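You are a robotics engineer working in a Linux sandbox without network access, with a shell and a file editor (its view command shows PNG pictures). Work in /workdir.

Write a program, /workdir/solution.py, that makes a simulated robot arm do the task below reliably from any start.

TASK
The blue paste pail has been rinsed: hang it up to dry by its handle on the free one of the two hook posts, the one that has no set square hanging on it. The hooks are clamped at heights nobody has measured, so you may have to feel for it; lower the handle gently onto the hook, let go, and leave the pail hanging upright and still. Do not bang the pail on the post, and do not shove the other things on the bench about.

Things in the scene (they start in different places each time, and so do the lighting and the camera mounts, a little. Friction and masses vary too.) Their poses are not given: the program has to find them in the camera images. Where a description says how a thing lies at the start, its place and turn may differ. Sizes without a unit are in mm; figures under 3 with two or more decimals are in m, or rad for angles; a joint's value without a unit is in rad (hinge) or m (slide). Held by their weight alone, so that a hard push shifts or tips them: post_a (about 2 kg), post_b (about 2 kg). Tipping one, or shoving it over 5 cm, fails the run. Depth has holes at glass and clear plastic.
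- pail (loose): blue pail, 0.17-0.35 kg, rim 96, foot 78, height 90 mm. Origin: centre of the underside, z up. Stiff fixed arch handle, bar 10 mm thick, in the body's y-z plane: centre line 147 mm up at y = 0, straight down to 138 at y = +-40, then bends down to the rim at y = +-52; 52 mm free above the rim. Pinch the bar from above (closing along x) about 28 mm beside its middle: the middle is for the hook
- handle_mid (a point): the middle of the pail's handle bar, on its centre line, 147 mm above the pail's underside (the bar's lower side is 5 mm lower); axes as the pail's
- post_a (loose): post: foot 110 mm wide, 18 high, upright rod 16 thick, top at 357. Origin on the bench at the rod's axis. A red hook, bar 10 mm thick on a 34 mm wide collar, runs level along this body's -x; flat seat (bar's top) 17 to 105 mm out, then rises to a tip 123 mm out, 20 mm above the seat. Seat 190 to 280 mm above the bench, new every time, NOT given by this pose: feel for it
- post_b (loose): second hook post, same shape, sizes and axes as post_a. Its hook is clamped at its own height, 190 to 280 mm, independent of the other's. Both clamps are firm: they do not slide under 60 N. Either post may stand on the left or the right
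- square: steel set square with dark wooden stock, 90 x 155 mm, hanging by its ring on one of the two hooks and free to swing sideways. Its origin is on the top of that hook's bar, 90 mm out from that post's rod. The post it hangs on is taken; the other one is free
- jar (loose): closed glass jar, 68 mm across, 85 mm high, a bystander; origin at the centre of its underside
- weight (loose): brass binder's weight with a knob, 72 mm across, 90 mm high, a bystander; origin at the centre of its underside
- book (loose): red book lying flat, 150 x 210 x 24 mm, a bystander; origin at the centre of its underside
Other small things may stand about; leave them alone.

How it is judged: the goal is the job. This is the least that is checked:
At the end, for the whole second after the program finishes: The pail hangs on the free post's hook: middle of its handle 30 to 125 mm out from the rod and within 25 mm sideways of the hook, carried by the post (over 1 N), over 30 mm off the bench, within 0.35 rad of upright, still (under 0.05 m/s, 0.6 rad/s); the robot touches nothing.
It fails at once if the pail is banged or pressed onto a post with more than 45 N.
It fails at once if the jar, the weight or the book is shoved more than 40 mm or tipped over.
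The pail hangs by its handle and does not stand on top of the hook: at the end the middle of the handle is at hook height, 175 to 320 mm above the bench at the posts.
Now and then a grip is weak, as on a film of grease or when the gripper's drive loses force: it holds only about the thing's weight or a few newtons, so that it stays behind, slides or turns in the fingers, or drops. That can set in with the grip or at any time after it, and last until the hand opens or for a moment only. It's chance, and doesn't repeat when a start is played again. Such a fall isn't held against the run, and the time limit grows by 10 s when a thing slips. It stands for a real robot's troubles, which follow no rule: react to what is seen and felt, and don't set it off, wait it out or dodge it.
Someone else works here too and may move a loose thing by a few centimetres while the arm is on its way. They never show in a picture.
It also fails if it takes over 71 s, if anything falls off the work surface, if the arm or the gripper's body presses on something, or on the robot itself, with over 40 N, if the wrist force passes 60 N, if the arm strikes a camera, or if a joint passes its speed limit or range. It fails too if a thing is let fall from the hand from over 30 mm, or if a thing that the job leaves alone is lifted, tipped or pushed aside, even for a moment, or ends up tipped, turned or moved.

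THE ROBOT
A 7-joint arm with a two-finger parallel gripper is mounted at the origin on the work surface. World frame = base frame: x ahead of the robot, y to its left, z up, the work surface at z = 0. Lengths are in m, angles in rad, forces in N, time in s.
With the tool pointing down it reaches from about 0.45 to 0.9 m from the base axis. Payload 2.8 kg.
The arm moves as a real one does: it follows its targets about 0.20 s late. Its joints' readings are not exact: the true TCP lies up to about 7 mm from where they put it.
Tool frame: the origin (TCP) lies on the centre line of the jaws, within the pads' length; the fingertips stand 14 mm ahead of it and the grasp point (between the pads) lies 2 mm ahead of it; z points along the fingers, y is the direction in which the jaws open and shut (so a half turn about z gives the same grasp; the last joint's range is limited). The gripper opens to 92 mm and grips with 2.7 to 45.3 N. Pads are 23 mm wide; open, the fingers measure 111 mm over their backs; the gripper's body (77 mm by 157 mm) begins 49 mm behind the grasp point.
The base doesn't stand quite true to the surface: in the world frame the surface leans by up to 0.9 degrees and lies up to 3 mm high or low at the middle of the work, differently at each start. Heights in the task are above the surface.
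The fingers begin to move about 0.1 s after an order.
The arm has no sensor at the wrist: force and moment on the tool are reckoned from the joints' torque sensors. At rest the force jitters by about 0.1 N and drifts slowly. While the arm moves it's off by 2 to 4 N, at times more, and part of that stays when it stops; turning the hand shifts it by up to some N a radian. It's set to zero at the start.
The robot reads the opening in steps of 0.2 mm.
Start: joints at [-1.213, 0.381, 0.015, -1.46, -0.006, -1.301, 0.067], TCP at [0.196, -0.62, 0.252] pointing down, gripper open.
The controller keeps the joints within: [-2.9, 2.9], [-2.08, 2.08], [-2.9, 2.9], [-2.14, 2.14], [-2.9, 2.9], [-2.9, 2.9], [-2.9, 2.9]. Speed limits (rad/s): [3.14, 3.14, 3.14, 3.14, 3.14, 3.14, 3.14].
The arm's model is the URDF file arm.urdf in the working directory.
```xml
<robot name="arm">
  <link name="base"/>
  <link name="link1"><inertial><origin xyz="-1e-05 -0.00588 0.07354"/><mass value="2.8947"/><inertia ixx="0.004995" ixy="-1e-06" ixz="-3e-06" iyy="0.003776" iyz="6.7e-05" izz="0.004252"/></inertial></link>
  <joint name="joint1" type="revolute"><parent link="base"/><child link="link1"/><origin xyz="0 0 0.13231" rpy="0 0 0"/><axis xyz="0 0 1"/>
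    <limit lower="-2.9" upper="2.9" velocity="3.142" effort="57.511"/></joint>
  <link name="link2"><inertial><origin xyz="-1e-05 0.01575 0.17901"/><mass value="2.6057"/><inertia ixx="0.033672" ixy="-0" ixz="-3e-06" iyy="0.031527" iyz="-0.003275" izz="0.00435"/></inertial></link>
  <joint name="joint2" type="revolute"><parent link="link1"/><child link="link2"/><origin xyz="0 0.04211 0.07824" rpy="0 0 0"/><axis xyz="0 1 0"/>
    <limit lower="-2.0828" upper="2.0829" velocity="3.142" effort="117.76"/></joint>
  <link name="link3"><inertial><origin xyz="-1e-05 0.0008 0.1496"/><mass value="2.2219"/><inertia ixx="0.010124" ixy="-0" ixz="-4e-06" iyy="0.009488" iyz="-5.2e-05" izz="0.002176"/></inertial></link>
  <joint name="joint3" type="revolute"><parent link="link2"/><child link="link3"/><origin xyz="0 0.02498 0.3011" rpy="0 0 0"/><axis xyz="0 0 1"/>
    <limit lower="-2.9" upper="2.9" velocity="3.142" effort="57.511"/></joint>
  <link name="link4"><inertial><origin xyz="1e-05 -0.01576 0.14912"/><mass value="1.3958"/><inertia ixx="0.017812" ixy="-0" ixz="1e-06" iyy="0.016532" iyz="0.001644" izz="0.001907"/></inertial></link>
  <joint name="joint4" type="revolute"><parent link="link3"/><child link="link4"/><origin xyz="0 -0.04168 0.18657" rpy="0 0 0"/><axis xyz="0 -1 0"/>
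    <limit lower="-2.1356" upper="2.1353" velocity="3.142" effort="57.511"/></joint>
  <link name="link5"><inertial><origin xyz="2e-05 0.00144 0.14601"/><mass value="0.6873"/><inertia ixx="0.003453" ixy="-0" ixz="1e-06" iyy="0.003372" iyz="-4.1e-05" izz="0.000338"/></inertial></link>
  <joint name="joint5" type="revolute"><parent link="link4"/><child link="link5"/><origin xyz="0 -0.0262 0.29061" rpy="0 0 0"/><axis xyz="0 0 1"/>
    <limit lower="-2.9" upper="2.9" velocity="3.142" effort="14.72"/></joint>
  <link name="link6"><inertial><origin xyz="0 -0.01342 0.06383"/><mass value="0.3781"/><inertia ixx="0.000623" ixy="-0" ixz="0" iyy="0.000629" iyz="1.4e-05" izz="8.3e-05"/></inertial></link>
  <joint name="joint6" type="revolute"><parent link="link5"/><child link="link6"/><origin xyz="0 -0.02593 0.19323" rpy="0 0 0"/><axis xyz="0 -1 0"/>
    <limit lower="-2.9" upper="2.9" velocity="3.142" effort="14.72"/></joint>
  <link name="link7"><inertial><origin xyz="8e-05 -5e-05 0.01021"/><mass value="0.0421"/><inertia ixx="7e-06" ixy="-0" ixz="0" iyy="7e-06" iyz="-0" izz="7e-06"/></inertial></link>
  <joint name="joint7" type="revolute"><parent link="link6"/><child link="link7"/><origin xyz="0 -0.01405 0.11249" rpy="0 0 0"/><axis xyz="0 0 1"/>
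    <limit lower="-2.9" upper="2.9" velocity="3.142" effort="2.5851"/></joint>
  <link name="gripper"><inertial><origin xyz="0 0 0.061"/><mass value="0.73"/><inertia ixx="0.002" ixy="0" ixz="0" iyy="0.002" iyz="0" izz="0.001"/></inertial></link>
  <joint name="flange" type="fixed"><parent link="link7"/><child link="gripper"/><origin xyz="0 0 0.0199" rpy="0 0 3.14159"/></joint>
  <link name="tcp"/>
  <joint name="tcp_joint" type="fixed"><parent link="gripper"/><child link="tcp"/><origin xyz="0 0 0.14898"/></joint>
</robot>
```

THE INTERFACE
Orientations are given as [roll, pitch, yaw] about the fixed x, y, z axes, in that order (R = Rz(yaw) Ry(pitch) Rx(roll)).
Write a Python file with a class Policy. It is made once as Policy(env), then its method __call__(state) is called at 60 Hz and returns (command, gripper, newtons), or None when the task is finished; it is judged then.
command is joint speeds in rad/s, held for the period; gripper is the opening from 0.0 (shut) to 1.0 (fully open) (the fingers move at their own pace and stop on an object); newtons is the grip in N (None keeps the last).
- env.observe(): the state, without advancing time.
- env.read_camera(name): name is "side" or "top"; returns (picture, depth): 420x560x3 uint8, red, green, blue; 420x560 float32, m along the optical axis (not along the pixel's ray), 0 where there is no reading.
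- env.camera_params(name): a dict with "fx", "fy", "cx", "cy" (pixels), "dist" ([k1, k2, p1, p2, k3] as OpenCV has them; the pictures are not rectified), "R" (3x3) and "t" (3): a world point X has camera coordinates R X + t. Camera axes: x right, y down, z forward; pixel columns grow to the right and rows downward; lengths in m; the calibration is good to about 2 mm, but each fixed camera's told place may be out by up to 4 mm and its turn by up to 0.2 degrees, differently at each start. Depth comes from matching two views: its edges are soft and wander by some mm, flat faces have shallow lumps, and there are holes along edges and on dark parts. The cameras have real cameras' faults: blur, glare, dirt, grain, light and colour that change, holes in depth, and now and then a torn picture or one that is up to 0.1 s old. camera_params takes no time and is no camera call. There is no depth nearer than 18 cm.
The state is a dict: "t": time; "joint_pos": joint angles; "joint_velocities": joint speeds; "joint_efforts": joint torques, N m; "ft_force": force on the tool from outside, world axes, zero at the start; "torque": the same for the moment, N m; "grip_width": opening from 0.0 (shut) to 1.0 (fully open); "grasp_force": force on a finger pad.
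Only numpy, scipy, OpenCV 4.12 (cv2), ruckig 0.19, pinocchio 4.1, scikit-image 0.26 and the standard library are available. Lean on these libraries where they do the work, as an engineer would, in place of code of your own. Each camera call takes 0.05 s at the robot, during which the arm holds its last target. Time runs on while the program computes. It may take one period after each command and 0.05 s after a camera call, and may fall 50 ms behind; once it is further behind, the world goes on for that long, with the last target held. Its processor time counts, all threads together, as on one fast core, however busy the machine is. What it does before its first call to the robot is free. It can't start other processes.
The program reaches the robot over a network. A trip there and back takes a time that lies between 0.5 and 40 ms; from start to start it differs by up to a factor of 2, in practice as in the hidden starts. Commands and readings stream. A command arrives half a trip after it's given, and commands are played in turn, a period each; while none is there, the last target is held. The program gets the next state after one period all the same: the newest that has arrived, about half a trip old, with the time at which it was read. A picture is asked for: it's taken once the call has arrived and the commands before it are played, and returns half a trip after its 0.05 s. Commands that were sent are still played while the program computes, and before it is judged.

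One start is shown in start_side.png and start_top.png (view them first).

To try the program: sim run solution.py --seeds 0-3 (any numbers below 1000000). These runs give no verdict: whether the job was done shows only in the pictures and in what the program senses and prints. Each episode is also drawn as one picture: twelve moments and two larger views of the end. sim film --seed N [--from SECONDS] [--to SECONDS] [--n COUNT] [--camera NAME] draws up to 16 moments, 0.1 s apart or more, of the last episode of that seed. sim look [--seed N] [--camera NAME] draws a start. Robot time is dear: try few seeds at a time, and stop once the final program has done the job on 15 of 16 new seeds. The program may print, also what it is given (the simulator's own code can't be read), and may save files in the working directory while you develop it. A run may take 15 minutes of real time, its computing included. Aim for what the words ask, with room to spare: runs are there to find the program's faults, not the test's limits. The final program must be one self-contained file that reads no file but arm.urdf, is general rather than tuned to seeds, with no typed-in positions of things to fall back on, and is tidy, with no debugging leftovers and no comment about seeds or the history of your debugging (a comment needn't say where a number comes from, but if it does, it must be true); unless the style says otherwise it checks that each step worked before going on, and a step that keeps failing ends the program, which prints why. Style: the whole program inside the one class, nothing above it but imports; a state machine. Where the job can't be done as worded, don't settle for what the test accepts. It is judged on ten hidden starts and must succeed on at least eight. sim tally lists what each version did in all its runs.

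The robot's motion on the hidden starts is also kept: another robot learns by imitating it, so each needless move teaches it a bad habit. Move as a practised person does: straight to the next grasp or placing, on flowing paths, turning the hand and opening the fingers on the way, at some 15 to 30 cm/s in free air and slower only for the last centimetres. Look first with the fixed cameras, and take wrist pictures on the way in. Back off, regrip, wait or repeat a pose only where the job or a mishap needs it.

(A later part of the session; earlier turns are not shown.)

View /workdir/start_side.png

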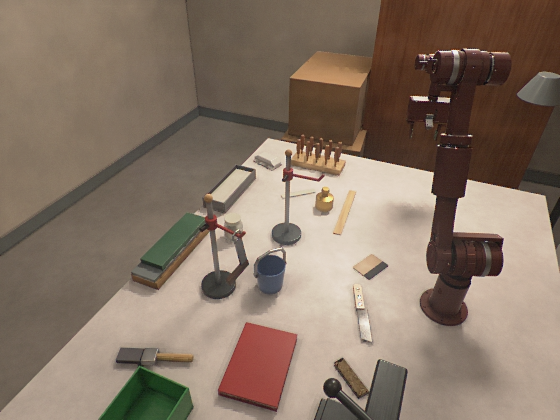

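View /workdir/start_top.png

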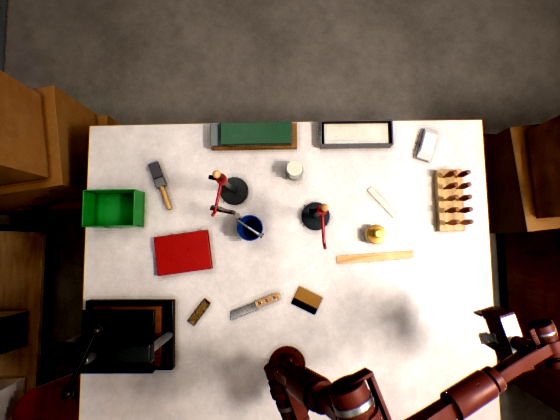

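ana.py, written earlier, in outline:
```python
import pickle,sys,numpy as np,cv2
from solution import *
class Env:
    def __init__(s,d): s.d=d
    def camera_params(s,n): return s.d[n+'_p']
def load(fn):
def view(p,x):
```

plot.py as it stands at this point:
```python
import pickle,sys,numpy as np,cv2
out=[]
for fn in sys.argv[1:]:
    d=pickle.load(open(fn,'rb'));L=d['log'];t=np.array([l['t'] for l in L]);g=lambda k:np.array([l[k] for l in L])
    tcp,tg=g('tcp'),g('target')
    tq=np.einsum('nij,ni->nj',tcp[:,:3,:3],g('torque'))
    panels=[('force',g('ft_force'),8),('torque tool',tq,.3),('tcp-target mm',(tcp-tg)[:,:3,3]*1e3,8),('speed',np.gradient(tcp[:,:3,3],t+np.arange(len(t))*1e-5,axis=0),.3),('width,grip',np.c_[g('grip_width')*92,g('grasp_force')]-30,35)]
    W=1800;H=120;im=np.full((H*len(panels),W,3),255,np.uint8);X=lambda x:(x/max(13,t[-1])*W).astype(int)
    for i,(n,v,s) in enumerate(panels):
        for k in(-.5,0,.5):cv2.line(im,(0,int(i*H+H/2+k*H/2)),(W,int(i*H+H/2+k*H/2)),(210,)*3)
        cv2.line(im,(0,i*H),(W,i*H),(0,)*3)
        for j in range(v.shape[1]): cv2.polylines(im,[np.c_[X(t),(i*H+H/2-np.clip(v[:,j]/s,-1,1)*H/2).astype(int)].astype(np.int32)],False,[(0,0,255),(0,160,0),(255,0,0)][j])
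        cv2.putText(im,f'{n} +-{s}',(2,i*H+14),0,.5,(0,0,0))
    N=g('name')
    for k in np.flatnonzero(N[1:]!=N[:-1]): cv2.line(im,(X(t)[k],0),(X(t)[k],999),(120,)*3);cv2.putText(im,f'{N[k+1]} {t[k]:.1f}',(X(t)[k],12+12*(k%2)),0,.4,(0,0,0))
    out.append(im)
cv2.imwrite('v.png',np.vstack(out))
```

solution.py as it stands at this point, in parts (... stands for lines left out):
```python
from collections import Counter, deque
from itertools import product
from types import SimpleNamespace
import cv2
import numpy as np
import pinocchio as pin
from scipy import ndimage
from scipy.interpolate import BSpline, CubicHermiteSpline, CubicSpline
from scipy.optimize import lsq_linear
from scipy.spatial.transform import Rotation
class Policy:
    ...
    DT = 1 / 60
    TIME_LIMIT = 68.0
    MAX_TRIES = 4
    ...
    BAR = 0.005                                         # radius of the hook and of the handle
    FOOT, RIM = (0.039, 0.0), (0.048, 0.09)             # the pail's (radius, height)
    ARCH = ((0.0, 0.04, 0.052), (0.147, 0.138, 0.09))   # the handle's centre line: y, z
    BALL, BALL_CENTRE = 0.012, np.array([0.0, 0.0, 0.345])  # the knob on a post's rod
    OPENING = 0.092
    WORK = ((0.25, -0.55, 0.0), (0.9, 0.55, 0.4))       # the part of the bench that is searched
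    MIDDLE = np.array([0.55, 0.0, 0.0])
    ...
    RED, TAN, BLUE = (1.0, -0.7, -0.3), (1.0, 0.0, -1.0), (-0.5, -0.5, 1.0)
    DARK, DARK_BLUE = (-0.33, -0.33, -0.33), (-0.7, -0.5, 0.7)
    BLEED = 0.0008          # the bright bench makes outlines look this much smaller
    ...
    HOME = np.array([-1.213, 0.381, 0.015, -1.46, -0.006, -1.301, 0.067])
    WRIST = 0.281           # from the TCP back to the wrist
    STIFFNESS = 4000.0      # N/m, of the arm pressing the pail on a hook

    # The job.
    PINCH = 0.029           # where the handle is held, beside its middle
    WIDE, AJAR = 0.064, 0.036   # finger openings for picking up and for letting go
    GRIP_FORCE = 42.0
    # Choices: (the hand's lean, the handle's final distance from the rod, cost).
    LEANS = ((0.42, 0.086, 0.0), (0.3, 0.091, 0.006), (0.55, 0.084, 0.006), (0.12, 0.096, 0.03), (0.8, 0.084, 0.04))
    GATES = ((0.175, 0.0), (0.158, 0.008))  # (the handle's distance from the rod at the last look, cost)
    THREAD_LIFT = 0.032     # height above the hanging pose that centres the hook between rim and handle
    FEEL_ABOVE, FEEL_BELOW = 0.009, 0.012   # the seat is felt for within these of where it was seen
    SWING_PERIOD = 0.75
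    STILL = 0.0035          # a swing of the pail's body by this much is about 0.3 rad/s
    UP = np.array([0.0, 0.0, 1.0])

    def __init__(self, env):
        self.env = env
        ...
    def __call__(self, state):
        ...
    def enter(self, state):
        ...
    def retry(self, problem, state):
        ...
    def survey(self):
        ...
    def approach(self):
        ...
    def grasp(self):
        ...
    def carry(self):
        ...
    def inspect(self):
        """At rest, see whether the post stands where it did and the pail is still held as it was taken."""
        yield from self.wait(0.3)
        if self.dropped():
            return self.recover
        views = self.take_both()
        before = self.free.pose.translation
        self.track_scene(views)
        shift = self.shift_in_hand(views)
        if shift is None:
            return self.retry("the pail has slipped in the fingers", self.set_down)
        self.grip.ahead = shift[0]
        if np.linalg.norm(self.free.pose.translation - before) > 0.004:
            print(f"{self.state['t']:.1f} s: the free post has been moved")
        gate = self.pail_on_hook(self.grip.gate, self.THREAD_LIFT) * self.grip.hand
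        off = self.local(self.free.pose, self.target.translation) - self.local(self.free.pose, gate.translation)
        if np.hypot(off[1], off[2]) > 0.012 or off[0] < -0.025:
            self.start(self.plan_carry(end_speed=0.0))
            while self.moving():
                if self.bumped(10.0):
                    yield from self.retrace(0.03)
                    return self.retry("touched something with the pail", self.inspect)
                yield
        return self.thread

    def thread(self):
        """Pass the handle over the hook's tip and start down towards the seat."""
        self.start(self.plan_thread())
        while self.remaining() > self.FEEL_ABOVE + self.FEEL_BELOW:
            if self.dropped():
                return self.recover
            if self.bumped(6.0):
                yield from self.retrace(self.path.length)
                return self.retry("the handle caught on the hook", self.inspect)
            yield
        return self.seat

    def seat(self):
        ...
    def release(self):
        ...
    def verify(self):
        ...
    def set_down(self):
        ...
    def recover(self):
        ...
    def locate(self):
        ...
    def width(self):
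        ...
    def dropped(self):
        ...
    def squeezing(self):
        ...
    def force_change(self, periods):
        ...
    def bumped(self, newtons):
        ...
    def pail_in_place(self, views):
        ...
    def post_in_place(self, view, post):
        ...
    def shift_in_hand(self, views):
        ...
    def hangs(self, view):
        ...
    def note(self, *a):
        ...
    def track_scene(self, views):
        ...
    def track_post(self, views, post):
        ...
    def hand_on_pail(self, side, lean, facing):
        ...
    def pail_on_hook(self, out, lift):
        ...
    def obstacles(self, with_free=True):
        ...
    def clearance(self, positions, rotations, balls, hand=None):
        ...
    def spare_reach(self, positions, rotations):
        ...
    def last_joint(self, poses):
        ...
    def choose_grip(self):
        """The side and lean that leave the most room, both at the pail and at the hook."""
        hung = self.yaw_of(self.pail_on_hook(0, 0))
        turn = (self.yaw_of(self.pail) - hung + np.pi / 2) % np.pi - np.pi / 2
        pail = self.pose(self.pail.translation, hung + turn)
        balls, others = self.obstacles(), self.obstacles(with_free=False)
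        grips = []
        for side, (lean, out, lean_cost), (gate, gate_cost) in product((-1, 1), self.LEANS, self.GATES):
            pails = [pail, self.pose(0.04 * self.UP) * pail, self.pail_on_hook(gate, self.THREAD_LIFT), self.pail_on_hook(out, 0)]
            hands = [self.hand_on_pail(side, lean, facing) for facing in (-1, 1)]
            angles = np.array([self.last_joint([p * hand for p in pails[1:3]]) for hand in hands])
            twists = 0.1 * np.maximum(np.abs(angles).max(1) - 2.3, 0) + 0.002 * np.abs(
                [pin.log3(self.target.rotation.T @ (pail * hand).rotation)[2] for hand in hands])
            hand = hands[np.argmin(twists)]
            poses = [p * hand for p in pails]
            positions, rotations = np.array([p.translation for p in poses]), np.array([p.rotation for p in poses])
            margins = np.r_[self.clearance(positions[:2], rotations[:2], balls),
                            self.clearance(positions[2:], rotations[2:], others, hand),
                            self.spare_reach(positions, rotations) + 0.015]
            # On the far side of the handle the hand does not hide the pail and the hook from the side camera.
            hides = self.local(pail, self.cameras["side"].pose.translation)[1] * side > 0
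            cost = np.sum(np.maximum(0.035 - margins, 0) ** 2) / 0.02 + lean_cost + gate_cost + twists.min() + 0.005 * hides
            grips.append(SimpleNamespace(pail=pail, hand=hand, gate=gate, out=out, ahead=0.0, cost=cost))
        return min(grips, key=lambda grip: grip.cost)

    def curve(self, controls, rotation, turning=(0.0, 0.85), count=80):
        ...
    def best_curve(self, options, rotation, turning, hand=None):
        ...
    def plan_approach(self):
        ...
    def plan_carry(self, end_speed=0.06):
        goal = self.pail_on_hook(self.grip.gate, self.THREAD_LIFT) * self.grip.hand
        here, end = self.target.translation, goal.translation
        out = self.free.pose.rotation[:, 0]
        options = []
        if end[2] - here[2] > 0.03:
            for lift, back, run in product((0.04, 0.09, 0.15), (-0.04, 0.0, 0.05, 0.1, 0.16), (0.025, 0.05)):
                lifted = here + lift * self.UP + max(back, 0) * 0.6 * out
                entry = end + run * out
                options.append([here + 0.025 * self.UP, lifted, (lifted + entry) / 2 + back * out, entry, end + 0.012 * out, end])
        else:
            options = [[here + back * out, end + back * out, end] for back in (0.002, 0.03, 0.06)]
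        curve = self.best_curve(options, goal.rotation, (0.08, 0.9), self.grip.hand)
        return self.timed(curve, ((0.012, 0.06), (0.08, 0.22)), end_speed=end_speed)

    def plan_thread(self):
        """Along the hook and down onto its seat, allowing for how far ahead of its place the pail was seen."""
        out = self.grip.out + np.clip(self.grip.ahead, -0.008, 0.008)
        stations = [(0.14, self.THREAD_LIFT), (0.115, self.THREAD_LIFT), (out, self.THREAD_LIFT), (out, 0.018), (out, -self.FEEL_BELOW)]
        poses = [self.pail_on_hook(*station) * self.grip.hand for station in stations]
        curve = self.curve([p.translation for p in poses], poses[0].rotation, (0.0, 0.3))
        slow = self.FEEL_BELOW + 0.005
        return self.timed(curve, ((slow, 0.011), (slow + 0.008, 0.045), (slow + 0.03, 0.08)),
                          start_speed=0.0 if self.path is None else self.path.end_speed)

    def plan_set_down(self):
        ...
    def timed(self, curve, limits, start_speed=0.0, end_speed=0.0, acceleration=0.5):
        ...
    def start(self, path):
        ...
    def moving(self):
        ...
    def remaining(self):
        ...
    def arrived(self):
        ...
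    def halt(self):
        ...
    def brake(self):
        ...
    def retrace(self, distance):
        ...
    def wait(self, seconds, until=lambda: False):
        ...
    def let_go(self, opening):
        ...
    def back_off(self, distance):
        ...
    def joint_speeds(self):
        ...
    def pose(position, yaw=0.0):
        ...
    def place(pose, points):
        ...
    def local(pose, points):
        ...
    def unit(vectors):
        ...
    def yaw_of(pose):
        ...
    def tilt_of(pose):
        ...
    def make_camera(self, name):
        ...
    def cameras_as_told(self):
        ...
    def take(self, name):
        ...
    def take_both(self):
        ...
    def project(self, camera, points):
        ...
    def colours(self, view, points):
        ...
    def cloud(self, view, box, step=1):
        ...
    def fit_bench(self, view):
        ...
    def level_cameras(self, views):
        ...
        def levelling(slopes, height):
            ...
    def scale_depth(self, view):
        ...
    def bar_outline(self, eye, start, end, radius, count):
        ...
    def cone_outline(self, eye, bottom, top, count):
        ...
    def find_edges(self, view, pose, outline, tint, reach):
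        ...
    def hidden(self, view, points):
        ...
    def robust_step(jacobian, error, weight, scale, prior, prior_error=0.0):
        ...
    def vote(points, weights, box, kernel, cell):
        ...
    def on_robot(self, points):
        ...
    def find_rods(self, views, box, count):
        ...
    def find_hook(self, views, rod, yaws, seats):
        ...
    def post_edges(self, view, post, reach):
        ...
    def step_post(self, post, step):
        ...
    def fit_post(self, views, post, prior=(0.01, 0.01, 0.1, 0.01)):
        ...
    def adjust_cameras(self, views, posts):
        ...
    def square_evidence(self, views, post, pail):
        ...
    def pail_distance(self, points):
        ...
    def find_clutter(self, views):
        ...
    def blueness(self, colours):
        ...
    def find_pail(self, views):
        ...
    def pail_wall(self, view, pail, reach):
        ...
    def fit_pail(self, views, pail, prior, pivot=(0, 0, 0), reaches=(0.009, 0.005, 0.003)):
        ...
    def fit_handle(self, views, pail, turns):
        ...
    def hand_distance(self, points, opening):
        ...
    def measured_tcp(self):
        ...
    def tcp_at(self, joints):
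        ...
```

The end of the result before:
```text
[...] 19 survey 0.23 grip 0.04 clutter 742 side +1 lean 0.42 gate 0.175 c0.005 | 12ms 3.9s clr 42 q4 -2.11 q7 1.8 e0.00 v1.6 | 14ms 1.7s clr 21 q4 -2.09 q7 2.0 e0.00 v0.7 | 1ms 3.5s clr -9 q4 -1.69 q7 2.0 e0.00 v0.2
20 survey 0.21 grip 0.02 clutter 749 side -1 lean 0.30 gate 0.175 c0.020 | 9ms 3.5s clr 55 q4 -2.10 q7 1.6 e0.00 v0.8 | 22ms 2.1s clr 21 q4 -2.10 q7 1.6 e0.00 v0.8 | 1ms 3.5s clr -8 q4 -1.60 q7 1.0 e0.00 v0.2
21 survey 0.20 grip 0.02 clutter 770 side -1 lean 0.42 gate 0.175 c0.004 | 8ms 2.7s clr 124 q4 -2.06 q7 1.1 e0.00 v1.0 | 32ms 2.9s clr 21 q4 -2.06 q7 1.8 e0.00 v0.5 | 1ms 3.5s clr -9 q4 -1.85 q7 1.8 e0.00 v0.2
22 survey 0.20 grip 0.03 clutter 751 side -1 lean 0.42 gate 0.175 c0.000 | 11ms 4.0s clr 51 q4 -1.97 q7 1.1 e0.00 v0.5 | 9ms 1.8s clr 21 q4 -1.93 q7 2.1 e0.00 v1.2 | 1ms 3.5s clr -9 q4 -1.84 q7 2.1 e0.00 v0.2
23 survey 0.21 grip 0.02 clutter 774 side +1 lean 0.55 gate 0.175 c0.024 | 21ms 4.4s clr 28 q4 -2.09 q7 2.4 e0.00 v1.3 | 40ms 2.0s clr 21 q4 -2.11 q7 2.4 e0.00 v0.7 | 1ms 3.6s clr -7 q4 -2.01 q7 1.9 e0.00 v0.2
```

```bash
cd /workdir; python - <<'E'
s=open('states.txt').read()
s=s.replace("self.pail_on_hook(self.grip.gate, self.THREAD_LIFT)","self.pail_on_hook(*self.grip.gate)").replace("self.pail_on_hook(gate, self.THREAD_LIFT)","self.pail_on_hook(*gate)").replace("(gate, gate_cost) in","(*gate, gate_cost) in")
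s=s.replace("stations = [(0.14, self.THREAD_LIFT), (0.115, self.THREAD_LIFT), (out, self.THREAD_LIFT), (out, 0.018), (out, -self.FEEL_BELOW)]","""stations = [(0.9 * self.grip.gate[0], self.THREAD_LIFT), (0.135, self.THREAD_LIFT), (0.112, self.THREAD_LIFT),
                    (out, self.THREAD_LIFT), (out, 0.018), (out, -self.FEEL_BELOW)]""")
open('states.txt','w').write(s)
s=open('const.txt').read()
s=s.replace("    GATES = ((0.175, 0.0), (0.158, 0.008))  # (the handle's distance from the rod at the last look, cost)\n","")
s=s.replace("    FEEL_ABOVE","""    # Choices for the last look: (the handle's distance from the rod, its height above the hanging pose, cost).
    GATES = ((0.175, THREAD_LIFT, 0.0), (0.158, THREAD_LIFT, 0.008), (0.18, THREAD_LIFT + 0.014, 0.012))
    FEEL_ABOVE""")
open('const.txt','w').write(s)
E
cat > mk.sh <<'E'
cat head.txt const.txt states.txt percep.txt > solution.py; cat solution.py devtail.txt > dev.py
E
sed -i 's/^EXTRA=20/EXTRA=4/' devtail.txt; sh mk.sh; python t3.py | sed -n 18p;  sim run dev.py --seeds 0-3
```

```text
17 survey 0.21 grip 0.02 clutter 762 side +1 lean 0.12 gate [0.18, 0.046] c0.132 | 22ms 4.3s clr 36 q4 -2.11 q7 1.3 e0.00 v2.0 | 60ms 3.0s clr 9 q4 -2.11 q7 1.6 e0.00 v0.7 | 1ms 3.6s clr -3 q4 -1.74 q7 1.5 e0.00 v0.2
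seed 0: ran (12.52 s, 0.15 s of it while the program computed)
  peaks (forces smoothed over 0.04 s; joint_speed as a share of its limit): {'wrist_N': 4.03, 'joint_speed': 0.39}
  printed:
        6.5083 hand [ 1.7 -3.5 -2.7] 0.88
    11.0 s: the pail hangs 85 mm from the rod and swings by 0.9 mm.
    logs/1799220254_12186.pkl [(0.02, 'approach'), (4.38, 'grasp'), (4.74, 'carry'), (6.51, 'thread'), (8.03, 'seat'), (9.28, 'release'), (10.23, 'verify'), (10.99, 'END')]
seed 1: ran (12.95 s, 0.2 s of it while the program computed)
  peaks (forces smoothed over 0.04 s; joint_speed as a share of its limit): {'wrist_N': 2.84, 'joint_speed': 0.2}
  printed:
    3.2 s: something has been moved
        7.1917 hand [-2.   1.7 -3.4] 0.85
    11.4 s: the pail hangs 92 mm from the rod and swings by 2.5 mm.
    logs/1799220256_12183.pkl [(0.02, 'approach'), (3.24, 'locate'), (3.26, 'approach'), (4.63, 'grasp'), (4.99, 'carry'), (7.19, 'thread'), (8.69, 'seat'), (9.71, 'release'), (10.66, 'verify'), (11.43, 'END')]
seed 2: ran (12.11 s, 0.13 s of it while the program computed)
  peaks (forces smoothed over 0.04 s; joint_speed as a share of its limit): {'wrist_N': 3.54, 'joint_speed': 0.22}
  printed:
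        6.1583 hand [ 4.1 -5.6 -5.8] 0.88
    10.6 s: the pail hangs 84 mm from the rod and swings by 1.1 mm.
    logs/1799220253_12188.pkl [(0.02, 'approach'), (3.81, 'grasp'), (4.17, 'carry'), (6.16, 'thread'), (7.65, 'seat'), (8.88, 'release'), (9.83, 'verify'), (10.58, 'END')]
seed 3: ran (12.06 s, 0.23 s of it while the program computed)
  peaks (forces smoothed over 0.04 s; joint_speed as a share of its limit): {'wrist_N': 3.56, 'joint_speed': 0.28}
  printed:
        6.0167 hand [-2.  -1.  -1.9] 0.85
    10.5 s: the pail hangs 90 mm from the rod and swings by 1.5 mm.
    logs/1799220251_12187.pkl [(0.02, 'approach'), (4.22, 'grasp'), (4.58, 'carry'), (6.02, 'thread'), (7.52, 'seat'), (8.73, 'release'), (9.68, 'verify'), (10.46, 'END')]
seed 0 drawn, picture: /workdir/pics/film_31_0.png
seed 1 drawn, picture: /workdir/pics/film_31_1.png
seed 2 drawn, picture: /workdir/pics/film_31_2.png
seed 3 drawn, picture: /workdir/pics/film_31_3.png
4 run
```

```bash
cd /workdir; cat > t4.py <<'E'
from ana import *
rows=[]
for fn in sys.argv[1:]:
    d,p=load(fn);print(fn);r=[]
    for x in d['pics']:
        if x[1] in('survey','approach','locate','grasp') and x[2]=='side':
            v=view(p,x);f,s=p.fit_pail([v],p.pail,(.02,.02,1e-5,1e-5,1e-5));o=f'  {x[0]:.2f} {x[1]} pail {(f.translation-p.pail.translation)[:2]*1e3} {s:.2f}'
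            for q in (p.free,p.taken):
                f,s=p.fit_post([v],q,(.01,.01,.1,1e-5));m=[(0,0,0),(.1,0,0)];o+=f' | {np.linalg.norm(p.place(f.pose,m)-p.place(q.pose,m),axis=1)*1e3} {s:.2f}'
            print(o);r.append(x[3][100:350,150:420,::-1])
    rows.append(np.hstack((r+[r[0]*0]*5)[:5]))
cv2.imwrite('v2.png',np.vstack(rows))
E
python t4.py logs/*; python plot.py logs/*254_* logs/*256_*
```

View /workdir/v2.png

View /workdir/v.png

```text
logs/1799220251_12187.pkl
  0.02 survey pail [0.3 1. ] 0.79 | [4.5 3.4] 0.75 | [1.3 0.9] 0.71
  2.94 approach pail [0.2 1.1] 0.77 | [4.8 3.9] 0.66 | [1.2 0.8] 0.69
  4.24 grasp pail [0.8 0.2] 0.70 | [4.7 3.6] 0.72 | [1.2 0.8] 0.69
logs/1799220253_12188.pkl
  0.02 survey pail [-0.5  0.3] 0.82 | [0.6 0.5] 0.92 | [0.4 0.4] 0.81
  2.69 approach pail [-0.3  0. ] 0.83 | [0.6 0.6] 0.94 | [0.4 0.3] 0.82
  3.83 grasp pail [-0.2 -0.1] 0.83 | [0.6 0.5] 0.95 | [0.3 0.3] 0.82
logs/1799220254_12186.pkl
  0.02 survey pail [-0.3  0.1] 0.95 | [0.4 0.4] 0.96 | [0.1 0.1] 0.85
  3.24 approach pail [-0.1 -0.2] 0.95 | [0.5 0.4] 0.97 | [0.  0.2] 0.84
  4.39 grasp pail [-0.1 -0.2] 0.95 | [0.4 0.4] 0.97 | [0.1 0. ] 0.84
logs/1799220256_12183.pkl
  0.02 survey pail [0.1 1.5] 0.80 | [2.9 1.9] 0.73 | [0.7 0.7] 0.67
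  3.02 approach pail [0.1 1.7] 0.79 | [3.8 7.4] 0.32 | [0.6 0.6] 0.68
  3.26 locate pail [0.6 0.7] 0.76 | [2.8 4.4] 0.27 | [0.7 0.7] 0.69
  4.65 grasp pail [0.5 0.9] 0.76 | [3.9 4. ] 0.33 | [0.7 0.7] 0.68
```

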